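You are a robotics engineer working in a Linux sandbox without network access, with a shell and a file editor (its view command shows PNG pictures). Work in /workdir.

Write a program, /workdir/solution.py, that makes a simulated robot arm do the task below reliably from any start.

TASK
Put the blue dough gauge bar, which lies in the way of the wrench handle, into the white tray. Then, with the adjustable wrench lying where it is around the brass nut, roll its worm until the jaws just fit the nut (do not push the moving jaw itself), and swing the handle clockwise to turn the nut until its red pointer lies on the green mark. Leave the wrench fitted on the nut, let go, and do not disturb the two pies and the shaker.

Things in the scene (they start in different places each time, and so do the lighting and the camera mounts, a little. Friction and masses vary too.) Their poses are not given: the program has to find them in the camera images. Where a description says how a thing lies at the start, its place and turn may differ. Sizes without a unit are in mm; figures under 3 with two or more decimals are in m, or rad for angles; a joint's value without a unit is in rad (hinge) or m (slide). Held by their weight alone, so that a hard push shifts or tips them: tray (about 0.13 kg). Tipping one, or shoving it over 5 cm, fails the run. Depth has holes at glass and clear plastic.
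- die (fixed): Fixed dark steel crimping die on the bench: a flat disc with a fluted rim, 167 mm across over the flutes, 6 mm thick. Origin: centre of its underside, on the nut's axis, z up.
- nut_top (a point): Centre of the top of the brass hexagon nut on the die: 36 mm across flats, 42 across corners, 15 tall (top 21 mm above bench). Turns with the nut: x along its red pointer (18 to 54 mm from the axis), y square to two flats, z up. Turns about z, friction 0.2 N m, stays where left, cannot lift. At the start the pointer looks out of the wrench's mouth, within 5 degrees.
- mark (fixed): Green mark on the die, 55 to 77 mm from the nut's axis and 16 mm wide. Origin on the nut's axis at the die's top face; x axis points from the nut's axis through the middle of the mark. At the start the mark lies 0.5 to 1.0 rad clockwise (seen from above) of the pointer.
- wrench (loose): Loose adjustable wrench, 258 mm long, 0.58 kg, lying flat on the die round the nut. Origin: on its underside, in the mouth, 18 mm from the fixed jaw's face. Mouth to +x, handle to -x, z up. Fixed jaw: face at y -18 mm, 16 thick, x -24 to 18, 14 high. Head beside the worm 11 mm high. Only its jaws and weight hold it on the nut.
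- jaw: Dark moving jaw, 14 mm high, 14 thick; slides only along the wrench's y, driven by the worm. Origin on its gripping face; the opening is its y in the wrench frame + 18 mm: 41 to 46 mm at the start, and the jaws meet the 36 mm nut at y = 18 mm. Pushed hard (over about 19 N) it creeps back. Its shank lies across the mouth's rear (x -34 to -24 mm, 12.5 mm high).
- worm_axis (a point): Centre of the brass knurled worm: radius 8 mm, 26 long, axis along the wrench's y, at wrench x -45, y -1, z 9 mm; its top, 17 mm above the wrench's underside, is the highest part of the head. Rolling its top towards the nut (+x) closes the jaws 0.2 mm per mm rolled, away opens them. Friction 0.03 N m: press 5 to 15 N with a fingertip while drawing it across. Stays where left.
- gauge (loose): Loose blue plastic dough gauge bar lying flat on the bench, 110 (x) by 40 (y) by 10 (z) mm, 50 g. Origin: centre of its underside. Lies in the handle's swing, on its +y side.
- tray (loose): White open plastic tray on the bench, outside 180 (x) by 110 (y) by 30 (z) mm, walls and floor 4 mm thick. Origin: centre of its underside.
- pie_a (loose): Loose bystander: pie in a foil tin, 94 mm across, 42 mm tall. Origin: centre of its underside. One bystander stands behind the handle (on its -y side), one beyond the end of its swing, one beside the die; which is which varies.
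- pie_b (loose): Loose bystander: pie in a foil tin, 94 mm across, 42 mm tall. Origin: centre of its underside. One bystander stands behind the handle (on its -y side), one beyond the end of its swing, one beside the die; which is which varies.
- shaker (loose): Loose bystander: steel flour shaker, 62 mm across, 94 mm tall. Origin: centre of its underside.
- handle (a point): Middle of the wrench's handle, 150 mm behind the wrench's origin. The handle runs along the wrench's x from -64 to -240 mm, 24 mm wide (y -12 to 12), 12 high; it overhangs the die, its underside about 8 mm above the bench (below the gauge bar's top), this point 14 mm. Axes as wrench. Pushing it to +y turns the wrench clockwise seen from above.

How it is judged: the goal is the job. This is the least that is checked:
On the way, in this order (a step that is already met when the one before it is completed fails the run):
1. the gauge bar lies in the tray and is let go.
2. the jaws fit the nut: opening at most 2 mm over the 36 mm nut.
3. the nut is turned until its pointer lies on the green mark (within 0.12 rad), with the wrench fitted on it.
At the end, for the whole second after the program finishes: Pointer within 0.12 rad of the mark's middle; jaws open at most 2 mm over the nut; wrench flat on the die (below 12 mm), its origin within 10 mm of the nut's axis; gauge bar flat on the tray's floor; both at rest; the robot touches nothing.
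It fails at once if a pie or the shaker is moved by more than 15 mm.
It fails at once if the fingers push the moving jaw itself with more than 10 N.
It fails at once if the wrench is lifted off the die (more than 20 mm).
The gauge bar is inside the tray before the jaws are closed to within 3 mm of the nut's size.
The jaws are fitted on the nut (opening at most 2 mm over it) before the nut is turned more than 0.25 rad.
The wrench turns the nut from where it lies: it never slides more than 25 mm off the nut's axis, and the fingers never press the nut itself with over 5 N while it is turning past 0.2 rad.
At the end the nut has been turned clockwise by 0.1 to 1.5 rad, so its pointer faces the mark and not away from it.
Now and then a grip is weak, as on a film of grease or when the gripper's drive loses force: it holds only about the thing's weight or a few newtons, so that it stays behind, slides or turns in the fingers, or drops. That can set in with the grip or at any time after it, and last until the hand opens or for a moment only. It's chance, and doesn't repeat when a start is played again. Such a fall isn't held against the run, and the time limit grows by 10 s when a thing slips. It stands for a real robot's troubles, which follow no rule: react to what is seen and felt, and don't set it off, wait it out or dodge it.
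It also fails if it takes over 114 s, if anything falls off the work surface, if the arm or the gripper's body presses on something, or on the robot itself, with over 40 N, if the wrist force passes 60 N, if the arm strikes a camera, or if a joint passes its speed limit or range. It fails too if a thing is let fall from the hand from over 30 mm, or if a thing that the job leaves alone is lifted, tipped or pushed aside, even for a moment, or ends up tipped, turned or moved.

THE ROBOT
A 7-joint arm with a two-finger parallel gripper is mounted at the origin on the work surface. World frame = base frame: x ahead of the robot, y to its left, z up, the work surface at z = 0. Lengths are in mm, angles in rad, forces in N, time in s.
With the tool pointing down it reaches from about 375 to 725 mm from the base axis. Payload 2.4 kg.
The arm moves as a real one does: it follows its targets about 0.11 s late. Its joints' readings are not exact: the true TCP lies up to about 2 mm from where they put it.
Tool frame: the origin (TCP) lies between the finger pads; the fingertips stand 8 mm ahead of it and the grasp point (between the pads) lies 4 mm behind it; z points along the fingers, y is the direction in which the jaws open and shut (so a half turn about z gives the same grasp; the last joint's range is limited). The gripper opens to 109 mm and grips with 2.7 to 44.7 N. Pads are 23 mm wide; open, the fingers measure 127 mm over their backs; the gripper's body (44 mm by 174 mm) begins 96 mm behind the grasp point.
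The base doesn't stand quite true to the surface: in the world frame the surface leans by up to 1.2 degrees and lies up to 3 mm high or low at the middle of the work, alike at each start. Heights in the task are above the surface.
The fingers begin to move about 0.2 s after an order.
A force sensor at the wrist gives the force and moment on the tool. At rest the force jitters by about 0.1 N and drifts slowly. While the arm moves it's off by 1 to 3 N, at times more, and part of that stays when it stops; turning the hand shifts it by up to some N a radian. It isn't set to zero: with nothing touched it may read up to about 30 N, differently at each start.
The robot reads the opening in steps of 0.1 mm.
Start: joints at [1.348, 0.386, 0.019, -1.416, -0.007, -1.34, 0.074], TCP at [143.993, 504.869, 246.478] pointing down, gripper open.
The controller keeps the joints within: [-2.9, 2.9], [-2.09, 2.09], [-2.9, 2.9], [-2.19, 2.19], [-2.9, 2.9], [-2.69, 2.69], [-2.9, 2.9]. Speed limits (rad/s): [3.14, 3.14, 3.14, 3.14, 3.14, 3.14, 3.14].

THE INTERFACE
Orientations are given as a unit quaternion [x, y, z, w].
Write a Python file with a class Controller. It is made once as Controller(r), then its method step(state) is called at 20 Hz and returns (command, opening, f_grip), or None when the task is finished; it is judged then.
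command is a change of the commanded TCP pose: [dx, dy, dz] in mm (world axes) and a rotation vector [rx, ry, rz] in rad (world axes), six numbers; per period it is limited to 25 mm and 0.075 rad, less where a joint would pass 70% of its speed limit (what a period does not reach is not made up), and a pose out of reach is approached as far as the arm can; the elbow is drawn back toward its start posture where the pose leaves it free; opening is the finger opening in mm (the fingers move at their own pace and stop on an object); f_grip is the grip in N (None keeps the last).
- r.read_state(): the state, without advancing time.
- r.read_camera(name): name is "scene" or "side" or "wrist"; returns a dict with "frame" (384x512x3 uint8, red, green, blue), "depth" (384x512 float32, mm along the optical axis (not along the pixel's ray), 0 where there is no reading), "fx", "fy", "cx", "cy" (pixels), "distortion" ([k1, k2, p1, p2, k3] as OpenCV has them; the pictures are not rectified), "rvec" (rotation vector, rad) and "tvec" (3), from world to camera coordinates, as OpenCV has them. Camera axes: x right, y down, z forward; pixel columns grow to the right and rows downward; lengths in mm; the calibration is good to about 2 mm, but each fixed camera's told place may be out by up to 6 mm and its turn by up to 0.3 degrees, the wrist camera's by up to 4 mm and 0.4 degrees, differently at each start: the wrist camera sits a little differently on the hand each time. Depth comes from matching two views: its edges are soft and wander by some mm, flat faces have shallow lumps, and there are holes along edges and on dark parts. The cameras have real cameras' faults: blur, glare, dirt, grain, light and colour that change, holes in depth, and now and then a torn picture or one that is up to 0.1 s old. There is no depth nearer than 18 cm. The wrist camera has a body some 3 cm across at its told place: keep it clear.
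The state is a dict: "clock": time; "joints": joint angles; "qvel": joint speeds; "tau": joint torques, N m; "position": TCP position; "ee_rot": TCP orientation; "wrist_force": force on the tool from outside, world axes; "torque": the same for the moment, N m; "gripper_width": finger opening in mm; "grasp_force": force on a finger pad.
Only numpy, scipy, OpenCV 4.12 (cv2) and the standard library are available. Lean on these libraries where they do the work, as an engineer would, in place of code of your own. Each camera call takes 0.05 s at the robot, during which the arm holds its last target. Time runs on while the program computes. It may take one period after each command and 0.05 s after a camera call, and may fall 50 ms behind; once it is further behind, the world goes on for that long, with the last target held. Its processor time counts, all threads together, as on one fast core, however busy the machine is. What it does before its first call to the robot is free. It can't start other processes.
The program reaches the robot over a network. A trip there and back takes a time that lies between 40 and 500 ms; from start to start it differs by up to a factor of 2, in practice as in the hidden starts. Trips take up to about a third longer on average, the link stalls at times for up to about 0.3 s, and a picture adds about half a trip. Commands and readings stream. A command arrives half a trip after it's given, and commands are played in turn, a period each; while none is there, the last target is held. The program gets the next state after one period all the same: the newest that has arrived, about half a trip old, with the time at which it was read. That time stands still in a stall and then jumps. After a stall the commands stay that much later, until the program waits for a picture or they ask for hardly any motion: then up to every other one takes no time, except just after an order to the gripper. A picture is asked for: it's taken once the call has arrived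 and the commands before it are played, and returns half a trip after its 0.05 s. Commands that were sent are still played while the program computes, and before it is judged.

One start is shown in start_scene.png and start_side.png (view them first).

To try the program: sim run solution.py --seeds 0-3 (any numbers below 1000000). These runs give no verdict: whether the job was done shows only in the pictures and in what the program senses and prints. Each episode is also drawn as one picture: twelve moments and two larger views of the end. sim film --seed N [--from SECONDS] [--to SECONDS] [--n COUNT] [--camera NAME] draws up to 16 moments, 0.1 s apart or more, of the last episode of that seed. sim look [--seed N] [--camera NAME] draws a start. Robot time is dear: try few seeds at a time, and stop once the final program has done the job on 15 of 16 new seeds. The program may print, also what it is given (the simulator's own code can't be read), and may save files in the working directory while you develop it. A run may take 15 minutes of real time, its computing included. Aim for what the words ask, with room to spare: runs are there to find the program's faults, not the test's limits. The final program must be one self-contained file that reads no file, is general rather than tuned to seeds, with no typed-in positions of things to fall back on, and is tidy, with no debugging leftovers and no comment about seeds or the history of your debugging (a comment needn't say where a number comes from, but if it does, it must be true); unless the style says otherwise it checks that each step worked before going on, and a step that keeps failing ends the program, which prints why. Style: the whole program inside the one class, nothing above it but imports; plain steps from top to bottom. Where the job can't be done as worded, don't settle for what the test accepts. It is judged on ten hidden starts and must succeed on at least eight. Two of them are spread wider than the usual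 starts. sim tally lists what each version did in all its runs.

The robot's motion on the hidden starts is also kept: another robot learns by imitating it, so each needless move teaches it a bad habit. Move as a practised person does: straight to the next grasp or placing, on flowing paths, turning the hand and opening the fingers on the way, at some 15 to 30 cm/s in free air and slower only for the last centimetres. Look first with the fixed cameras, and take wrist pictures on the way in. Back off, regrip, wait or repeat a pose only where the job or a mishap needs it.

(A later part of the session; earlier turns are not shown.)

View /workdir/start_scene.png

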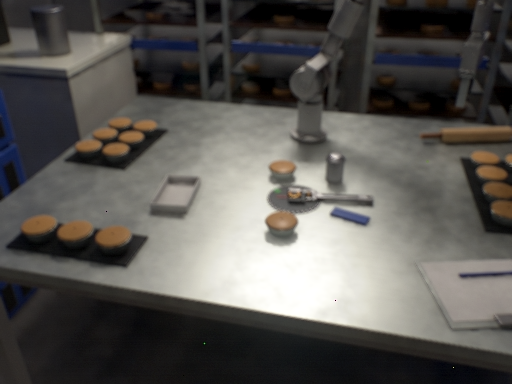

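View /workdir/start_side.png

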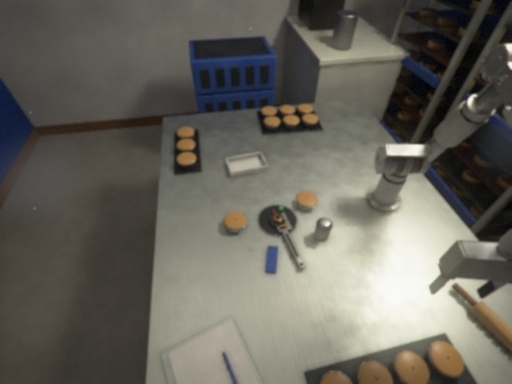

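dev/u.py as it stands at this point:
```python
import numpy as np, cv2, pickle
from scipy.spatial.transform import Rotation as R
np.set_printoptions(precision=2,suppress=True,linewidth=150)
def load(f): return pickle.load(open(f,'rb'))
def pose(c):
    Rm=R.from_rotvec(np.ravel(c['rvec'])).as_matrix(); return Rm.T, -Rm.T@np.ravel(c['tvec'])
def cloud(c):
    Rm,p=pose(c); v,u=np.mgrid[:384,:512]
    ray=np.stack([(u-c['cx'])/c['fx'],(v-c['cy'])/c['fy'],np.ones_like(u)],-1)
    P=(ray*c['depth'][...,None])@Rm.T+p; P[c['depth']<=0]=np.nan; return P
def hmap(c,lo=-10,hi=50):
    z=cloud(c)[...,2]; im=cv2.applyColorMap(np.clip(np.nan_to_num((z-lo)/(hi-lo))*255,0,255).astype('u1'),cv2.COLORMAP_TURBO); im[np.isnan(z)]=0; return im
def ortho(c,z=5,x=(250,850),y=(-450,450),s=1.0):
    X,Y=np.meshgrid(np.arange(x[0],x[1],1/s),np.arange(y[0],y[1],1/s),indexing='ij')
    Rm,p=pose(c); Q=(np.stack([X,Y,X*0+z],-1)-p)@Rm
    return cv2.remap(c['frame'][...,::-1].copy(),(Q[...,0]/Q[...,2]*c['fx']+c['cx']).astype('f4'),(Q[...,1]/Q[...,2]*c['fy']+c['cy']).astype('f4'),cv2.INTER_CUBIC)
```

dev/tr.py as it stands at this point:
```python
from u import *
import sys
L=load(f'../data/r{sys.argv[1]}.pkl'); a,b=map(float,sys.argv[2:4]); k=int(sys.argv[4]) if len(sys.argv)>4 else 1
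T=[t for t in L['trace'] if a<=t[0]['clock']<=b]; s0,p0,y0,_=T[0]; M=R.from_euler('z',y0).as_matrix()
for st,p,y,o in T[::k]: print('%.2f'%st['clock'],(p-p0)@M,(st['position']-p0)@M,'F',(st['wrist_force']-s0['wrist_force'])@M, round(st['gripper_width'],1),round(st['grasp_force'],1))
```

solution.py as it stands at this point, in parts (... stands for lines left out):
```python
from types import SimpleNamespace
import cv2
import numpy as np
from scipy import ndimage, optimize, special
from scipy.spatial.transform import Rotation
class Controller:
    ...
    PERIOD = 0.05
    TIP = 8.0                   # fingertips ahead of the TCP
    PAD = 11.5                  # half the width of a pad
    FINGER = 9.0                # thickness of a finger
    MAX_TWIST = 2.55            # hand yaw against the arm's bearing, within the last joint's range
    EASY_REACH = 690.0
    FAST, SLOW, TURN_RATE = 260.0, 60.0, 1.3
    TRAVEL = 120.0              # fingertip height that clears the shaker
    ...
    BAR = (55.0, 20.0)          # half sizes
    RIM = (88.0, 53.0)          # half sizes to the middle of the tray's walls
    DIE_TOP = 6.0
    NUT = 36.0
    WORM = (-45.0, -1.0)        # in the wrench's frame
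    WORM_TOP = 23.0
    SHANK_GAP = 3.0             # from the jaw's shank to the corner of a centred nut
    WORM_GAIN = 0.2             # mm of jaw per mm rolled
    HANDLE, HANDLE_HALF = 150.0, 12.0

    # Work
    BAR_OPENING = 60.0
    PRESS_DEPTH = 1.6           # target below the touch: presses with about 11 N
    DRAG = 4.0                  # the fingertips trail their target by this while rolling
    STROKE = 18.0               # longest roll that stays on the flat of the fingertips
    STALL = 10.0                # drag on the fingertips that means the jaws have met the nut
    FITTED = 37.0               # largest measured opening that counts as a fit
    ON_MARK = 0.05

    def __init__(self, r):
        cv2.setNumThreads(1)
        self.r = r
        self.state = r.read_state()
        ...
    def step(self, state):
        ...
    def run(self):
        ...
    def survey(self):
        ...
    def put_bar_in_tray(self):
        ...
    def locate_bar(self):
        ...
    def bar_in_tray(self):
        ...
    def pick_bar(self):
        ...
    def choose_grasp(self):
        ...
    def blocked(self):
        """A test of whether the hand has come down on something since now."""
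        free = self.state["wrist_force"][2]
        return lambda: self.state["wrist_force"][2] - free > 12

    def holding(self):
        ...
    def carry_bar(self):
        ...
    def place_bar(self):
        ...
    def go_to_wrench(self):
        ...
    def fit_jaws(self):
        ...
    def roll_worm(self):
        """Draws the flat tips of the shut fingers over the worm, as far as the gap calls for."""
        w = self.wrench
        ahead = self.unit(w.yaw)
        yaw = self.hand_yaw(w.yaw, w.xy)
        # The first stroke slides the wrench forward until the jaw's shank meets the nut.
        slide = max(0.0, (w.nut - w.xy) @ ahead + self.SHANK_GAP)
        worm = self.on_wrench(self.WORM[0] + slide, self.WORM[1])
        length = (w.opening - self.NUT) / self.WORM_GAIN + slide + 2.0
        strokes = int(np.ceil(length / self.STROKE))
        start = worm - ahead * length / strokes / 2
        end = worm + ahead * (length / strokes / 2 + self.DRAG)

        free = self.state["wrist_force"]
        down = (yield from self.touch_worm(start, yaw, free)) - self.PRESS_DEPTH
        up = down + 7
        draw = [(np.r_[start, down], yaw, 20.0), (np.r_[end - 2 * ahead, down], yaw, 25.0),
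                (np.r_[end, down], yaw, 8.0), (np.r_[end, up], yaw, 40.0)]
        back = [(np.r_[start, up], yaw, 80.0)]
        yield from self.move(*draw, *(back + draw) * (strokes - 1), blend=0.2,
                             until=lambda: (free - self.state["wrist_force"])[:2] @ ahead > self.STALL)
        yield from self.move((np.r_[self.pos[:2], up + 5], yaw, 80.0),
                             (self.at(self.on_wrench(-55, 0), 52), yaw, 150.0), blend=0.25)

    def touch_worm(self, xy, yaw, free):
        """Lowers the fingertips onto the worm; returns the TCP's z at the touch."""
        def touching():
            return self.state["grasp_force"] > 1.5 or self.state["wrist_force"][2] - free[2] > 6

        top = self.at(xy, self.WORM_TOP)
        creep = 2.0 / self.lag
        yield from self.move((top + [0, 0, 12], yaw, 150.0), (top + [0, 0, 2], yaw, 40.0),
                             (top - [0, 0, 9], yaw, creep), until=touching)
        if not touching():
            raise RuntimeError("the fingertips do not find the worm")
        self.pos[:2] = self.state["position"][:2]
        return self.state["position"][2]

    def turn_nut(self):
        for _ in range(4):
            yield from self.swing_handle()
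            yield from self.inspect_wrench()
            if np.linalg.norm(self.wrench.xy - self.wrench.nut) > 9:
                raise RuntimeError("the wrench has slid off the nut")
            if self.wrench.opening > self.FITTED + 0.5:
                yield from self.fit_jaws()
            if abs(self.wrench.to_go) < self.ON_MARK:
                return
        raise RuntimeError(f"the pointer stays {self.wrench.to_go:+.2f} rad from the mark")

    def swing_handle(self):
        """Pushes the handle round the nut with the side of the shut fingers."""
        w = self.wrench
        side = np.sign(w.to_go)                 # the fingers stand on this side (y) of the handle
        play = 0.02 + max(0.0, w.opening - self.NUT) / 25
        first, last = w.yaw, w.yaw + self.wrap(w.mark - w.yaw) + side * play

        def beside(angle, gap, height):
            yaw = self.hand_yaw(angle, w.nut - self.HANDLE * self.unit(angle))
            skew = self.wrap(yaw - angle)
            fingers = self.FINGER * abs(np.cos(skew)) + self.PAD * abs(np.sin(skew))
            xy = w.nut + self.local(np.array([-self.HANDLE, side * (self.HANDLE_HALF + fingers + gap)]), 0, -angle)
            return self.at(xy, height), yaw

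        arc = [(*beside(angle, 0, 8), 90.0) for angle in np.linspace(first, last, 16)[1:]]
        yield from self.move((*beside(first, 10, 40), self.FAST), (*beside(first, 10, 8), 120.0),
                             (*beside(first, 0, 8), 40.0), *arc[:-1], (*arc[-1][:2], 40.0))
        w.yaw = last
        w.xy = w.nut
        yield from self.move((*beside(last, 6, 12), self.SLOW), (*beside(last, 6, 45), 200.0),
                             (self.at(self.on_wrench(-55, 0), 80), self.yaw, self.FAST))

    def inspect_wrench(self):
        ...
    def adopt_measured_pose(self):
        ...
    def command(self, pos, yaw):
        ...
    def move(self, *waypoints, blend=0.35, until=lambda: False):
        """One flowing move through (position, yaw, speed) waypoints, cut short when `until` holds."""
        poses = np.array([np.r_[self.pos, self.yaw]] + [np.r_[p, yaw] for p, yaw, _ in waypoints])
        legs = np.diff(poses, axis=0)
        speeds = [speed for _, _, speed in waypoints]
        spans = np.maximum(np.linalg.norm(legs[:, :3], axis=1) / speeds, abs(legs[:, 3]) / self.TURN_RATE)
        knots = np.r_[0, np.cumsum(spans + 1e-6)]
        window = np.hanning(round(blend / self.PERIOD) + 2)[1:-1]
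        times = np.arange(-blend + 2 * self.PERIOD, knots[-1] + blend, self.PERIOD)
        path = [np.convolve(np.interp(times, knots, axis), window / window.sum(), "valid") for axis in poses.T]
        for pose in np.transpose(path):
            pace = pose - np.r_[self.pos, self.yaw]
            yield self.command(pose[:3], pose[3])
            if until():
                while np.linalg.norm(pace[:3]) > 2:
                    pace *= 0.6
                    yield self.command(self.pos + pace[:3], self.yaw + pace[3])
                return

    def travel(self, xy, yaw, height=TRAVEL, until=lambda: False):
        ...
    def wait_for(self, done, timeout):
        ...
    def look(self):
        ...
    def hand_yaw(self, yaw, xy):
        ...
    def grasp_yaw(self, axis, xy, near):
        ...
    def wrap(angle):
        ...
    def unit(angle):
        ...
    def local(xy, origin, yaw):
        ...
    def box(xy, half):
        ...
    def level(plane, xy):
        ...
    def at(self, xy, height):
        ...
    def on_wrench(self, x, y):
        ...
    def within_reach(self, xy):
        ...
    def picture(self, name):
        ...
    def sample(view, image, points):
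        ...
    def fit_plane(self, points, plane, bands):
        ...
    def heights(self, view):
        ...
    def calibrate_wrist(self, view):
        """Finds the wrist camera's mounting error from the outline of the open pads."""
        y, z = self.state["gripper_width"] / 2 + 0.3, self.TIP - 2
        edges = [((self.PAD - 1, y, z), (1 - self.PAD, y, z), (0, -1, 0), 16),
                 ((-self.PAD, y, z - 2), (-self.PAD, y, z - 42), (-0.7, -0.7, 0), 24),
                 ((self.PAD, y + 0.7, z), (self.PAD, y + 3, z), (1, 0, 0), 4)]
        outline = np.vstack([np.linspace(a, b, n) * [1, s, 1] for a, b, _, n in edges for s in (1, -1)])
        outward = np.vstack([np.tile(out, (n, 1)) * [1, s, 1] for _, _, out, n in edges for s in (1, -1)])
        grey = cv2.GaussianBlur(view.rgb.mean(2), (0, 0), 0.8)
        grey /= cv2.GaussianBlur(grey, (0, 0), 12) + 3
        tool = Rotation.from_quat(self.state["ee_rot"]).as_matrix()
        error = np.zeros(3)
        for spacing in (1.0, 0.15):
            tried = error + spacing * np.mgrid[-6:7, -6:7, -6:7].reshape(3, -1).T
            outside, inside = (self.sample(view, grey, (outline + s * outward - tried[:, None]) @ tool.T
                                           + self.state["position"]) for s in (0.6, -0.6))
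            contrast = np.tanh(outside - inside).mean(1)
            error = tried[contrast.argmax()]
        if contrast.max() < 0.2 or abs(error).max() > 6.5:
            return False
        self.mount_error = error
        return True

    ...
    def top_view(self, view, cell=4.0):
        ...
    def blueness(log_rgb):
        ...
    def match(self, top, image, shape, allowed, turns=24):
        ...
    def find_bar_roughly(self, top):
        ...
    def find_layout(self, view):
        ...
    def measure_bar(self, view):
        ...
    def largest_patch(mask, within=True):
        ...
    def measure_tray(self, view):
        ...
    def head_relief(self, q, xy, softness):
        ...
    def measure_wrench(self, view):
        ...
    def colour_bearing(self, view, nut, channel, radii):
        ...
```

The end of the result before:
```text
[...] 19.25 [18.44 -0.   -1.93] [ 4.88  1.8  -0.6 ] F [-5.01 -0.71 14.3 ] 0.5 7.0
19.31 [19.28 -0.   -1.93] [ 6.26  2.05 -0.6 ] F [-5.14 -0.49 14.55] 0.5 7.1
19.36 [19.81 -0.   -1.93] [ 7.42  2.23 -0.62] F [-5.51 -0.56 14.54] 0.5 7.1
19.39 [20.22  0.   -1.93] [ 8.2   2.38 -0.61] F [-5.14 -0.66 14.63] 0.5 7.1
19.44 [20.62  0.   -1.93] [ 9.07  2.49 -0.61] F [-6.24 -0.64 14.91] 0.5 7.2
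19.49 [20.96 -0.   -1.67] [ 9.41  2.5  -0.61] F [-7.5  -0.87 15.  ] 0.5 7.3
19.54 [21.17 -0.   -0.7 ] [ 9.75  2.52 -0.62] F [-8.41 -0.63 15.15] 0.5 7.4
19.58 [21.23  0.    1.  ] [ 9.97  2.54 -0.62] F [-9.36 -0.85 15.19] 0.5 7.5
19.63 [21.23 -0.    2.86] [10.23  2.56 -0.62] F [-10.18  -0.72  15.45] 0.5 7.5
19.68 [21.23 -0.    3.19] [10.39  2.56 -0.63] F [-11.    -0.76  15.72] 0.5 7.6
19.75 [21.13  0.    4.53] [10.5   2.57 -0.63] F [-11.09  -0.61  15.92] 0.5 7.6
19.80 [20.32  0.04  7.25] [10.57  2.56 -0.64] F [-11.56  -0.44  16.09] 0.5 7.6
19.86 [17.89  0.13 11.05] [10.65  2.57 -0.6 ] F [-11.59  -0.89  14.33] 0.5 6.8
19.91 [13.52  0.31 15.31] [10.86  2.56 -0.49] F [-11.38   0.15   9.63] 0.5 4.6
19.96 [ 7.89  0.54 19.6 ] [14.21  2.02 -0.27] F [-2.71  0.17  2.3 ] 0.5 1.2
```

```bash
cd /workdir; python3 - <<'E'
s=open('solution.py').read()
def rep(a,b):
    global s
    assert s.count(a)==1,a
    s=s.replace(a,b)
a=s.index('''        free = self.state["wrist_force"]
        down ='''); b=s.index("    def touch_worm(")
s=s[:a]+'''        free, presses = self.state["wrist_force"], []

        def stalled():
            drag = (free - self.state["wrist_force"])[:2] @ ahead
            if drag > 2 and self.state["grasp_force"] > 1:
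                presses.append(2 * self.state["grasp_force"])
            return drag > self.STALL

        touch = yield from self.touch_worm(start, yaw, free)
        depth, up = self.PRESS_DEPTH, touch + 5.5
        for left in reversed(range(strokes)):
            down = touch - depth
            back = [(np.r_[start, up], yaw, 80.0)] if left else []
            if (yield from self.move((np.r_[start, down], yaw, 22.0), (np.r_[end - 2 * ahead, down], yaw, 25.0),
                                     (np.r_[end, down], yaw, 8.0), (np.r_[end, up], yaw, 40.0), *back,
                                     blend=0.2, until=stalled)):
                break
            if presses:
                depth = np.clip(depth + (self.PRESS - np.median(presses[-8:])) / 5, 1.0, 3.0)
        yield from self.move((np.r_[self.pos[:2], up + 5], yaw, 80.0),
                             (self.at(self.on_wrench(-55, 0), 52), yaw, 150.0), blend=0.25)

'''+s[b:]
rep('''    PRESS_DEPTH = 1.6           # target below the touch: presses with about 11 N
''','''    PRESS = 11.5                # force on the worm
    PRESS_DEPTH = 1.7           # how far below the touch the target lies for about that force
''')
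rep('''yaw + pace[3])
                return
''','''yaw + pace[3])
                return True
        return False
''')
rep('''speed) waypoints, cut short when `until` holds."""''','''speed) waypoints; True if `until` cut it short."""''')
rep("FITTED = 37.0","FITTED = 37.3")
rep("self.FITTED + 0.5","self.FITTED + 0.3")
rep("+ slide + 2.0","+ slide + 3.0")
rep("creep = 2.0 / self.lag","creep = 1.6 / self.lag")
rep("(top + [0, 0, 2], yaw, 40.0)","(top + [0, 0, 2.5], yaw, 40.0)")
rep("+ 0.3, self.TIP - 2\n","+ 0.3, self.TIP - 1.3\n")
rep("play = 0.02 + max(0.0, w.opening - self.NUT) / 25","play = 0.02 + max(0.0, w.opening - self.NUT) / 50")
open('solution.py','w').write(s)
E
cat > dev/drop.py <<'E'

B2=Controller
class Controller(B2):
    """Test harness: lets go of the bar once, at a start-dependent moment of the carry."""
    def step(s,st):
        out=B2.step(s,st)
        if out is None: return out
        if not hasattr(s,'k'):
            s.k=0; s.n=0; s.when=WHEN[int(s.shots[0][1]['frame'].astype(int).sum())%len(WHEN)]
        if s.n or (st['grasp_force']>10 and s.holding()): s.n+=1
        if s.n==s.when: s.say('DROP',s.when,s.pos)
        if s.when<=s.n<s.when+6: return out[0],46.,out[2]
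        return out
E
cat > dev/godrop.sh <<'E'
cd /workdir; (cat solution.py dev/logpart.py; echo "WHEN=$2"; cat dev/drop.py) > dev/x.py; sim run dev/x.py --seeds $1
E
bash dev/godrop.sh 7-7 [1];  bash dev/godrop.sh 8-8 [14]; bash dev/godrop.sh 9-9 [21];  bash dev/godrop.sh 10-10 [33]
```

```text
seed 7: ran (36.85 s, 0.53 s of it while the program computed)
  peaks (forces smoothed over 0.04 s; joint_speed as a share of its limit): {'wrist_N': 15.38, 'joint_speed': 0.41}
  printed:
    1.6 cal True [0.8, 0.7, 1.4] lag 0.8
    5.1 bar {'xy': [639.9, 231.9], 'yaw': 1.251, 'height': 9.942, 'tilt': 0.004}
    7.0 DROP 1 [639.9, 231.9, 14.2]
    The bar is not in the fingers: looking for it.
    10.1 bar {'xy': [639.2, 231.3], 'yaw': 1.253, 'height': 10.059, 'tilt': 0.002}
    15.8 tray True {'xy': [551.1, -314.8], 'yaw': 0.103} [-4.9, 9.2] w 39.79
    19.5 bar {'xy': [552.3, -316.1], 'yaw': 0.112, 'height': 14.025, 'tilt': 0.005}
    22.7 wrench True {'xy': [574.3, 74.6], 'yaw': -1.417, 'opening': 44.124, 'nut': [576.5, 74.9], 'mark': 4.242, 'to_go': -0.628}
    24.3 touch h 24.16 cmd -0.578 true 23.414
    30.8 wrench True {'xy': [577.1, 72.0], 'yaw': -1.426, 'opening': 36.094, 'nut': [576.6, 75.2], 'mark': 4.248, 'to_go': -0.622}
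    35.3 wrench True {'xy': [575.4, 72.4], 'yaw': -2.058, 'opening': 36.137, 'nut': [576.7, 75.0], 'mark': 4.248, 'to_go': -0.005}
    Done: jaws 36.1 mm, pointer -0.005 rad from the mark.
    log 78058975
    rmax 683 rmin 513 q4 -1.59 -1.03 q7 -0.89 2.42
seed 7 drawn, picture: /workdir/pics/film_31_7.png
1 run
seed 8: ran (21.15 s, 0.28 s of it while the program computed)
  peaks (forces smoothed over 0.04 s; joint_speed as a share of its limit): {'wrist_N': 28.86, 'joint_speed': 0.35}
  printed:
    0.9 cal True [1.6, 1.4, 1.1] lag 0.4
    4.5 bar {'xy': [655.6, 139.1], 'yaw': 1.432, 'height': 9.787, 'tilt': 0.004}
    6.8 DROP 14 [646.8, 99.2, 117.2]
    The bar is not in the fingers: looking for it.
    9.1 bar {'xy': [645.3, 78.1], 'yaw': 2.08, 'height': 14.368, 'tilt': 0.065}
    The bar is not in the fingers: looking for it.
    13.4 bar {'xy': [663.9, 94.3], 'yaw': 1.722, 'height': 13.406, 'tilt': 0.061}
    The bar is not in the fingers: looking for it.
    16.5 bar {'xy': [698.7, 90.5], 'yaw': 1.433, 'height': 13.056, 'tilt': 0.057}
    The bar is not in the fingers: looking for it.
    19.7 bar {'xy': [734.8, 74.5], 'yaw': 1.143, 'height': 12.828, 'tilt': 0.05}
    Stopped: the bar is not in the tray after four tries
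    log 48406856
    rmax 698 rmin 494 q4 -1.58 -1.0 q7 -1.88 0.08
seed 8 drawn, picture: /workdir/pics/film_32_8.png
1 run
seed 9: ran (38.84 s, 0.57 s of it while the program computed)
  peaks (forces smoothed over 0.04 s; joint_speed as a share of its limit): {'wrist_N': 22.0, 'joint_speed': 0.44}
  printed:
    1.0 cal True [0.6, -1.7, 1.3] lag 0.4
    4.3 bar {'xy': [519.9, 52.3], 'yaw': 1.502, 'height': 9.831, 'tilt': 0.007}
    7.0 DROP 21 [526.0, -79.3, 117.7]
    The bar is not in the fingers: looking for it.
    9.2 bar {'xy': [571.9, -174.3], 'yaw': 1.085, 'height': 9.788, 'tilt': 0.003}
    14.0 tray True {'xy': [533.4, -287.9], 'yaw': 2.994} [-2.6, 4.1] w 39.675
    17.1 bar {'xy': [572.2, -295.0], 'yaw': 2.994, 'height': 27.774, 'tilt': 0.275}
    20.2 tray True {'xy': [532.6, -287.7], 'yaw': 2.988} [-0.8, 0.1] w 39.675
    23.2 bar {'xy': [532.7, -289.6], 'yaw': 2.987, 'height': 13.818, 'tilt': 0.001}
    25.4 wrench True {'xy': [491.8, -104.2], 'yaw': -1.13, 'opening': 42.15, 'nut': [493.2, -102.9], 'mark': 4.58, 'to_go': -0.643}
    27.4 touch h 22.754 cmd -2.238 true 23.438
    33.0 wrench True {'xy': [494.9, -106.1], 'yaw': -1.092, 'opening': 36.333, 'nut': [493.2, -103.0], 'mark': 4.578, 'to_go': -0.648}
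    37.3 wrench True {'xy': [492.6, -105.8], 'yaw': -1.721, 'opening': 36.458, 'nut': [492.9, -102.8], 'mark': 4.58, 'to_go': -0.02}
    Done: jaws 36.5 mm, pointer -0.020 rad from the mark.
    log 60706080
    rmax 647 rmin 397 q4 -2.1 -1.26 q7 -1.45 1.78
seed 9 drawn, picture: /workdir/pics/film_33_9.png
1 run
seed 10: ran (16.71 s, 0.25 s of it while the program computed)
  peaks (forces smoothed over 0.04 s; joint_speed as a share of its limit): {'wrist_N': 5.21, 'joint_speed': 0.55}
  printed:
    0.8 cal True [2.8, 2.4, -1.2] lag 0.358
    4.3 bar {'xy': [635.4, 128.3], 'yaw': 1.191, 'height': 9.736, 'tilt': 0.0}
    7.7 DROP 33 [596.6, -156.8, 123.0]
    The bar is not in the fingers: looking for it.
    10.2 bar {'xy': [600.1, -226.0], 'yaw': 2.982, 'height': 9.868, 'tilt': 0.006}
    14.1 tray False {'score': 10.843999862670898, 'xy': [576.0, -308.0], 'yaw': 3.011} [0.0, 0.0] w 43.585
    14.7 tray False {'score': 10.843999862670898, 'xy': [576.0, -308.0], 'yaw': 3.011} [0.0, 0.0] w 43.585
    15.3 tray False {'score': 10.843999862670898, 'xy': [576.0, -308.0], 'yaw': 3.011} [0.0, 0.0] w 43.585
    Stopped: the wrist camera does not show the tray
    log 29188985
    rmax 679 rmin 491 q4 -1.59 -1.1 q7 -0.94 0.08
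seed 10 drawn, picture: /workdir/pics/film_34_10.png
1 run
```

```bash
cd /workdir/dev; cat > sh.py <<'E'
from u import *
import sys
L=[]
for tag in sys.argv[1:]:
    S=[c['frame'][...,::-1] for n,c,s in load(f'../data/r{tag}.pkl')['shots'] if n=='wrist'][1:7]
    L+=S+[S[0]*0]*(-len(S)%3)
L=[(255*(l/255.)**.6).astype('u1') for l in L]
cv2.imwrite('../pics/a.png',np.vstack([np.hstack(L[i:i+3]) for i in range(0,len(L),3)]))
E
python3 sh.py 48406856 29188985 60706080; python3 tr.py 48406856 9.2 12.5 2;  python3 tr.py 29188985 10.5 13 2; python3 tr.py 78058975 23.3 25.3 1
```

View /workdir/pics/a.png

```text
9.20 [0. 0. 0.] [-2.39 -3.6   1.88] F [0. 0. 0.] 106.0 0.0
9.32 [ 7.39  6.05 -3.68] [-2.52 -3.78  1.88] F [ 0.17 -0.15  0.13] 108.7 0.0
9.42 [17.3  14.18 -8.62] [-2.27 -3.9   1.94] F [-0.14 -0.17 -0.36] 108.9 0.0
9.47 [ 27.4   22.45 -13.65] [-1.66 -3.8   1.92] F [ 0.02 -0.05 -0.32] 108.9 0.0
9.62 [ 37.49  30.73 -18.69] [ 1.41 -1.16  0.07] F [-0.35 -0.69  0.52] 98.7 0.0
9.70 [ 47.59  39.   -23.72] [ 5.53  1.54 -2.12] F [-0.89 -0.41 -0.01] 87.1 0.0
9.82 [ 57.69  47.28 -28.75] [17.5  10.8  -5.95] F [ 0.92 -1.2   0.7 ] 68.8 0.0
9.93 [ 67.78  55.55 -33.78] [ 28.63  20.2  -10.42] F [ 0.36 -0.42  0.24] 61.1 0.0
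10.00 [ 77.88  63.83 -38.82] [ 36.6   26.86 -14.14] F [-0.03 -1.19 -0.18] 60.3 0.0
10.12 [ 87.98  72.1  -43.85] [ 48.84  36.63 -20.35] F [ 0.33 -0.31  0.52] 60.0 0.0
10.21 [ 98.07  80.38 -48.88] [ 56.86  43.66 -24.84] F [-0.09 -0.96 -0.55] 60.0 0.0
10.29 [107.99  88.51 -54.09] [ 64.48  51.   -29.67] F [0.7  0.13 1.66] 60.0 0.0
10.42 [115.45  94.62 -61.72] [ 76.74  61.54 -36.29] F [ 1.06  0.03 -0.3 ] 60.0 0.0
10.53 [118.26  96.92 -73.91] [ 87.7   70.43 -41.7 ] F [ 0.12 -0.5  -0.34] 60.0 0.0
10.61 [118.48  97.1  -87.35] [ 96.16  77.28 -45.87] F [ 1.13 -0.54  0.68] 60.0 0.0
10.71 [118.48  97.1  -97.14] [106.06  85.27 -51.24] F [ 0.54 -1.29  0.55] 60.0 0.0
10.79 [ 118.48   97.1  -102.25] [112.73  90.68 -57.39] F [ 1.04 -1.32  0.55] 60.0 0.0
10.93 [ 118.48   97.1  -103.92] [119.18  94.   -71.71] F [ 0.22 -0.71  0.  ] 60.0 0.0
11.02 [ 118.48   97.1  -104.05] [119.26  94.68 -84.43] F [ 1.26 -0.99 -0.43] 60.0 0.0
11.02 [ 118.48   97.1  -104.05] [119.26  94.68 -84.43] F [ 1.26 -0.99 -0.43] 60.0 0.0
11.02 [ 118.48   97.1  -104.05] [119.26  94.68 -84.43] F [ 1.26 -0.99 -0.43] 60.0 0.0
11.32 [ 118.48   97.1  -104.05] [118.54  95.07 -99.64] F [ 0.98 -0.52 14.67] 60.0 7.4
11.38 [ 118.48   97.1  -104.05] [118.55  95.06 -99.65] F [ 0.78 -0.7  15.26] 60.0 7.5
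11.52 [ 118.48   97.1  -104.05] [118.55  95.07 -99.64] F [ 0.63 -0.29 14.56] 60.0 7.3
11.60 [ 118.48   97.1  -104.05] [118.54  95.05 -99.65] F [ 0.66 -0.39 14.34] 60.0 7.2
11.71 [ 118.48   97.1  -104.05] [115.98  94.88 -99.88] F [-4.68  1.67 17.12] 54.1 8.6
11.81 [ 118.48   97.1  -101.47] [113.    92.37 -99.94] F [-6.66  0.95 18.63] 40.6 9.1
11.93 [118.48  97.1  -93.67] [111.2   88.48 -99.76] F [-4.92  0.54 16.99] 23.6 8.5
12.02 [118.48  97.1  -91.44] [110.99  86.95 -99.64] F [-5.28 -1.12 17.15] 10.1 8.6
12.11 [118.48  97.1  -84.46] [111.64  86.42 -99.51] F [-3.63 -1.13 16.06] 1.6 8.0
12.22 [118.48  97.1  -65.44] [111.53  86.44 -99.49] F [-4.7  -0.96 15.42] 0.5 7.7
12.32 [118.32  96.89 -40.01] [111.88  86.64 -99.19] F [-0.99 -3.    3.75] 0.5 1.8
12.43 [116.38  94.26 -16.38] [114.62  93.93 -97.69] F [ 0.81 -0.39  0.11] 0.5 0.0
12.49 [112.91  89.55  -1.49] [117.77  97.24 -95.46] F [ 1.25 -1.69  0.01] 0.5 0.0
10.51 [0. 0. 0.] [-19.81 -37.58  30.64] F [0. 0. 0.] 107.2 0.0
10.64 [ 10.33  18.29 -15.24] [-19.01 -36.62  29.89] F [0.05 0.06 0.08] 108.8 0.0
10.72 [ 19.39  34.35 -30.45] [-17.16 -34.91  28.25] F [-0.11 -0.43  0.76] 103.8 0.0
10.78 [ 24.21  42.88 -45.56] [-14.78 -31.34  22.73] F [-2.11 -2.98  1.94] 95.3 0.0
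10.95 [ 25.1   44.47 -60.06] [2.94 0.26 0.29] F [ 1.03  1.25 -1.12] 71.2 0.0
11.05 [ 25.1   44.47 -71.62] [ 12.53  20.72 -15.58] F [ 0.46  1.07 -0.34] 61.5 0.0
11.12 [ 25.1   44.47 -78.54] [ 18.34  33.04 -27.65] F [0.98 0.5  0.33] 60.4 0.0
11.12 [ 25.1   44.47 -81.42] [ 18.34  33.04 -27.65] F [0.98 0.5  0.33] 60.4 0.0
11.12 [ 25.1   44.47 -81.94] [ 18.34  33.04 -27.65] F [0.98 0.5  0.33] 60.4 0.0
11.43 [ 25.1   44.47 -81.94] [ 26.21  44.9  -64.79] F [ 0.2   0.25 -0.41] 60.0 0.0
11.55 [ 25.1   44.47 -81.94] [ 27.07  44.04 -66.93] F [0.53 0.69 0.78] 60.0 0.0
11.66 [ 25.1   44.47 -81.94] [ 26.4   43.94 -74.79] F [ 0.36  0.26 -0.57] 60.0 0.0
11.72 [ 25.1   44.47 -81.94] [ 26.09  43.92 -78.18] F [ 0.04  0.14 -0.31] 60.0 0.0
11.85 [ 25.1   44.47 -81.94] [ 26.02  43.64 -81.35] F [ 0.11 -0.13 -0.1 ] 60.0 0.0
11.93 [ 25.1   44.47 -81.94] [ 26.08  43.53 -81.82] F [0.25 0.06 0.02] 60.0 0.0
12.05 [ 25.1   44.47 -81.94] [ 25.86  43.56 -82.48] F [ 0.44  0.14 -0.16] 57.6 0.0
12.15 [ 25.1   44.47 -81.94] [ 25.68  43.25 -82.9 ] F [ 0.66 -0.52  0.56] 45.3 0.9
12.22 [ 25.1   44.47 -79.36] [ 25.39  42.93 -82.87] F [ 0.54 -1.48  5.66] 43.6 24.9
12.28 [ 25.1   44.47 -66.36] [ 25.42  43.01 -82.84] F [ 0.06 -0.95  3.63] 43.6 25.0
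12.45 [ 25.1   44.47 -42.94] [ 25.51  43.17 -82.79] F [ 0.13 -0.73  2.32] 43.6 25.0
12.53 [ 25.03  44.34 -17.07] [ 25.59  43.38 -82.75] F [ 0.41 -0.64  1.3 ] 43.6 25.0
12.62 [23.06 40.91  5.46] [ 25.66  43.68 -82.71] F [ 0.41 -0.55  0.62] 43.6 25.0
12.75 [15.7  28.05 18.5 ] [ 26.    44.58 -82.12] F [ 0.85 -0.06 -1.95] 43.6 25.0
12.82 [ 3.83  7.33 23.59] [ 24.46  45.1  -79.19] F [ 0.49  0.31 -2.88] 43.6 25.0
12.94 [ -8.78 -14.71  26.99] [ 24.17  44.78 -59.54] F [ 1.25 -0.18 -2.44] 43.6 25.0
12.96 [-18.57 -31.8   29.62] [ 24.35  44.72 -55.68] F [ 1.12  0.25 -1.54] 43.6 25.0
23.35 [0. 0. 0.] [-8.86  3.65 37.19] F [0. 0. 0.] 0.5 0.0
23.40 [ 0.    0.   -0.39] [-8.1   3.7  35.33] F [-0.24 -0.27  0.19] 0.5 0.0
23.45 [ 0.    0.   -0.56] [-6.69  3.43 31.67] F [-0.3   0.21 -0.35] 0.5 0.0
23.50 [ 0.    0.   -0.66] [-4.87  2.79 26.52] F [-0.    0.03 -0.62] 0.5 0.0
23.55 [ 0.    0.   -0.76] [-2.85  1.98 20.77] F [-0.34 -0.34  0.2 ] 0.5 0.0
23.60 [ 0.    0.   -0.86] [-1.01  1.26 15.35] F [-0.07  0.07  0.1 ] 0.5 0.0
23.64 [ 0.    0.   -0.96] [ 0.41  0.87 11.52] F [ 0.09 -0.36 -0.09] 0.5 0.0
23.67 [ 0.    0.   -1.06] [1.23 0.73 9.6 ] F [ 0.74 -0.14  0.01] 0.5 0.0
23.72 [ 0.    0.   -1.16] [2.72 0.64 6.47] F [ 0.09 -0.43 -0.36] 0.5 0.0
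23.77 [ 0.    0.   -1.26] [4.13 0.68 4.16] F [ 0.53  0.   -0.28] 0.5 0.0
23.82 [ 0.    0.   -1.36] [3.64 0.7  2.21] F [-0.46 -0.17 -0.44] 0.5 0.0
23.88 [ 0.    0.   -1.46] [2.85 0.71 1.05] F [-0.11  0.07 -0.36] 0.5 0.0
23.93 [ 0.    0.   -1.56] [2.17 0.7  0.33] F [ 0.19 -0.34 -0.59] 0.5 0.0
23.98 [ 0.    0.   -1.66] [ 1.5   0.72 -0.12] F [-0.1  -0.12 -0.26] 0.5 0.0
24.00 [ 0.    0.   -1.76] [ 1.17  0.66 -0.35] F [-0.24  0.13 -0.4 ] 0.5 0.0
24.05 [ 0.    0.   -1.86] [ 0.48  0.56 -0.76] F [ 0.02 -0.2  -0.18] 0.5 0.0
24.10 [ 0.    0.   -1.96] [-0.2   0.42 -1.15] F [ 0.31 -0.13 -0.42] 0.5 0.0
24.18 [ 0.    0.   -2.06] [-0.62  0.36 -1.42] F [ 0.49 -0.23  1.42] 0.5 0.7
24.23 [-0.55  0.37 -2.16] [-0.56  0.37 -1.46] F [-0.33 -0.12  2.66] 0.5 1.4
24.28 [-0.48  0.32 -2.29] [-0.55  0.37 -1.58] F [-0.81 -0.21  4.85] 0.5 2.5
24.33 [-0.16  0.2  -2.66] [-0.51  0.36 -1.56] F [-0.92 -0.7   4.87] 0.5 2.5
24.38 [ 0.58  0.07 -3.06] [-0.49  0.38 -1.55] F [-1.16 -0.33  4.98] 0.5 2.6
24.43 [ 1.67  0.01 -3.26] [-0.5   0.37 -1.55] F [-1.19 -0.27  4.75] 0.5 2.6
24.48 [ 2.9   0.   -3.28] [-0.5   0.38 -1.57] F [-1.53 -0.34  4.93] 0.5 2.7
24.52 [ 4.15  0.   -3.28] [-0.49  0.37 -1.59] F [-1.51 -0.4   5.51] 0.5 2.8
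24.57 [ 5.4   0.   -3.28] [-0.51  0.38 -1.57] F [-1.43 -0.53  5.79] 0.5 3.0
24.62 [ 6.65  0.   -3.28] [-0.51  0.38 -1.6 ] F [-1.65 -0.3   6.2 ] 0.5 3.1
24.69 [ 7.9   0.   -3.28] [-0.5   0.39 -1.59] F [-1.67 -0.2   6.61] 0.5 3.3
24.74 [ 9.15  0.   -3.28] [-0.5   0.38 -1.61] F [-1.53 -0.35  6.88] 0.5 3.5
24.79 [10.4   0.   -3.28] [-0.5   0.39 -1.61] F [-1.83 -0.15  6.93] 0.5 3.6
24.86 [11.65  0.   -3.28] [-0.5   0.39 -1.63] F [-1.91 -0.61  7.82] 0.5 3.9
24.91 [12.9   0.   -3.28] [-0.5   0.4  -1.65] F [-1.92 -0.94  8.5 ] 0.5 4.2
24.96 [14.15  0.   -3.28] [-0.49  0.38 -1.7 ] F [-2.13 -0.85  9.62] 0.5 4.9
25.02 [15.4   0.   -3.28] [-0.44  0.39 -1.73] F [-2.98 -1.3  11.35] 0.5 5.7
25.07 [16.56  0.   -3.28] [-0.06  0.54 -1.73] F [-3.03 -1.47 11.21] 0.5 5.8
25.12 [17.45  0.   -3.28] [ 0.87  0.81 -1.72] F [-3.2  -0.85 10.92] 0.5 5.6
25.15 [18.03  0.   -3.28] [ 1.68  0.93 -1.73] F [-3.24 -0.8  10.76] 0.5 5.5
25.20 [18.46  0.   -3.28] [ 2.67  1.07 -1.73] F [-4.2  -0.24 11.21] 0.5 5.7
25.25 [18.86  0.   -3.28] [ 3.24  1.06 -1.72] F [-4.73 -0.67 11.4 ] 0.5 5.7
25.30 [19.22  0.   -3.07] [ 4.1   1.04 -1.73] F [-4.3  -0.72 11.21] 0.5 5.7
```

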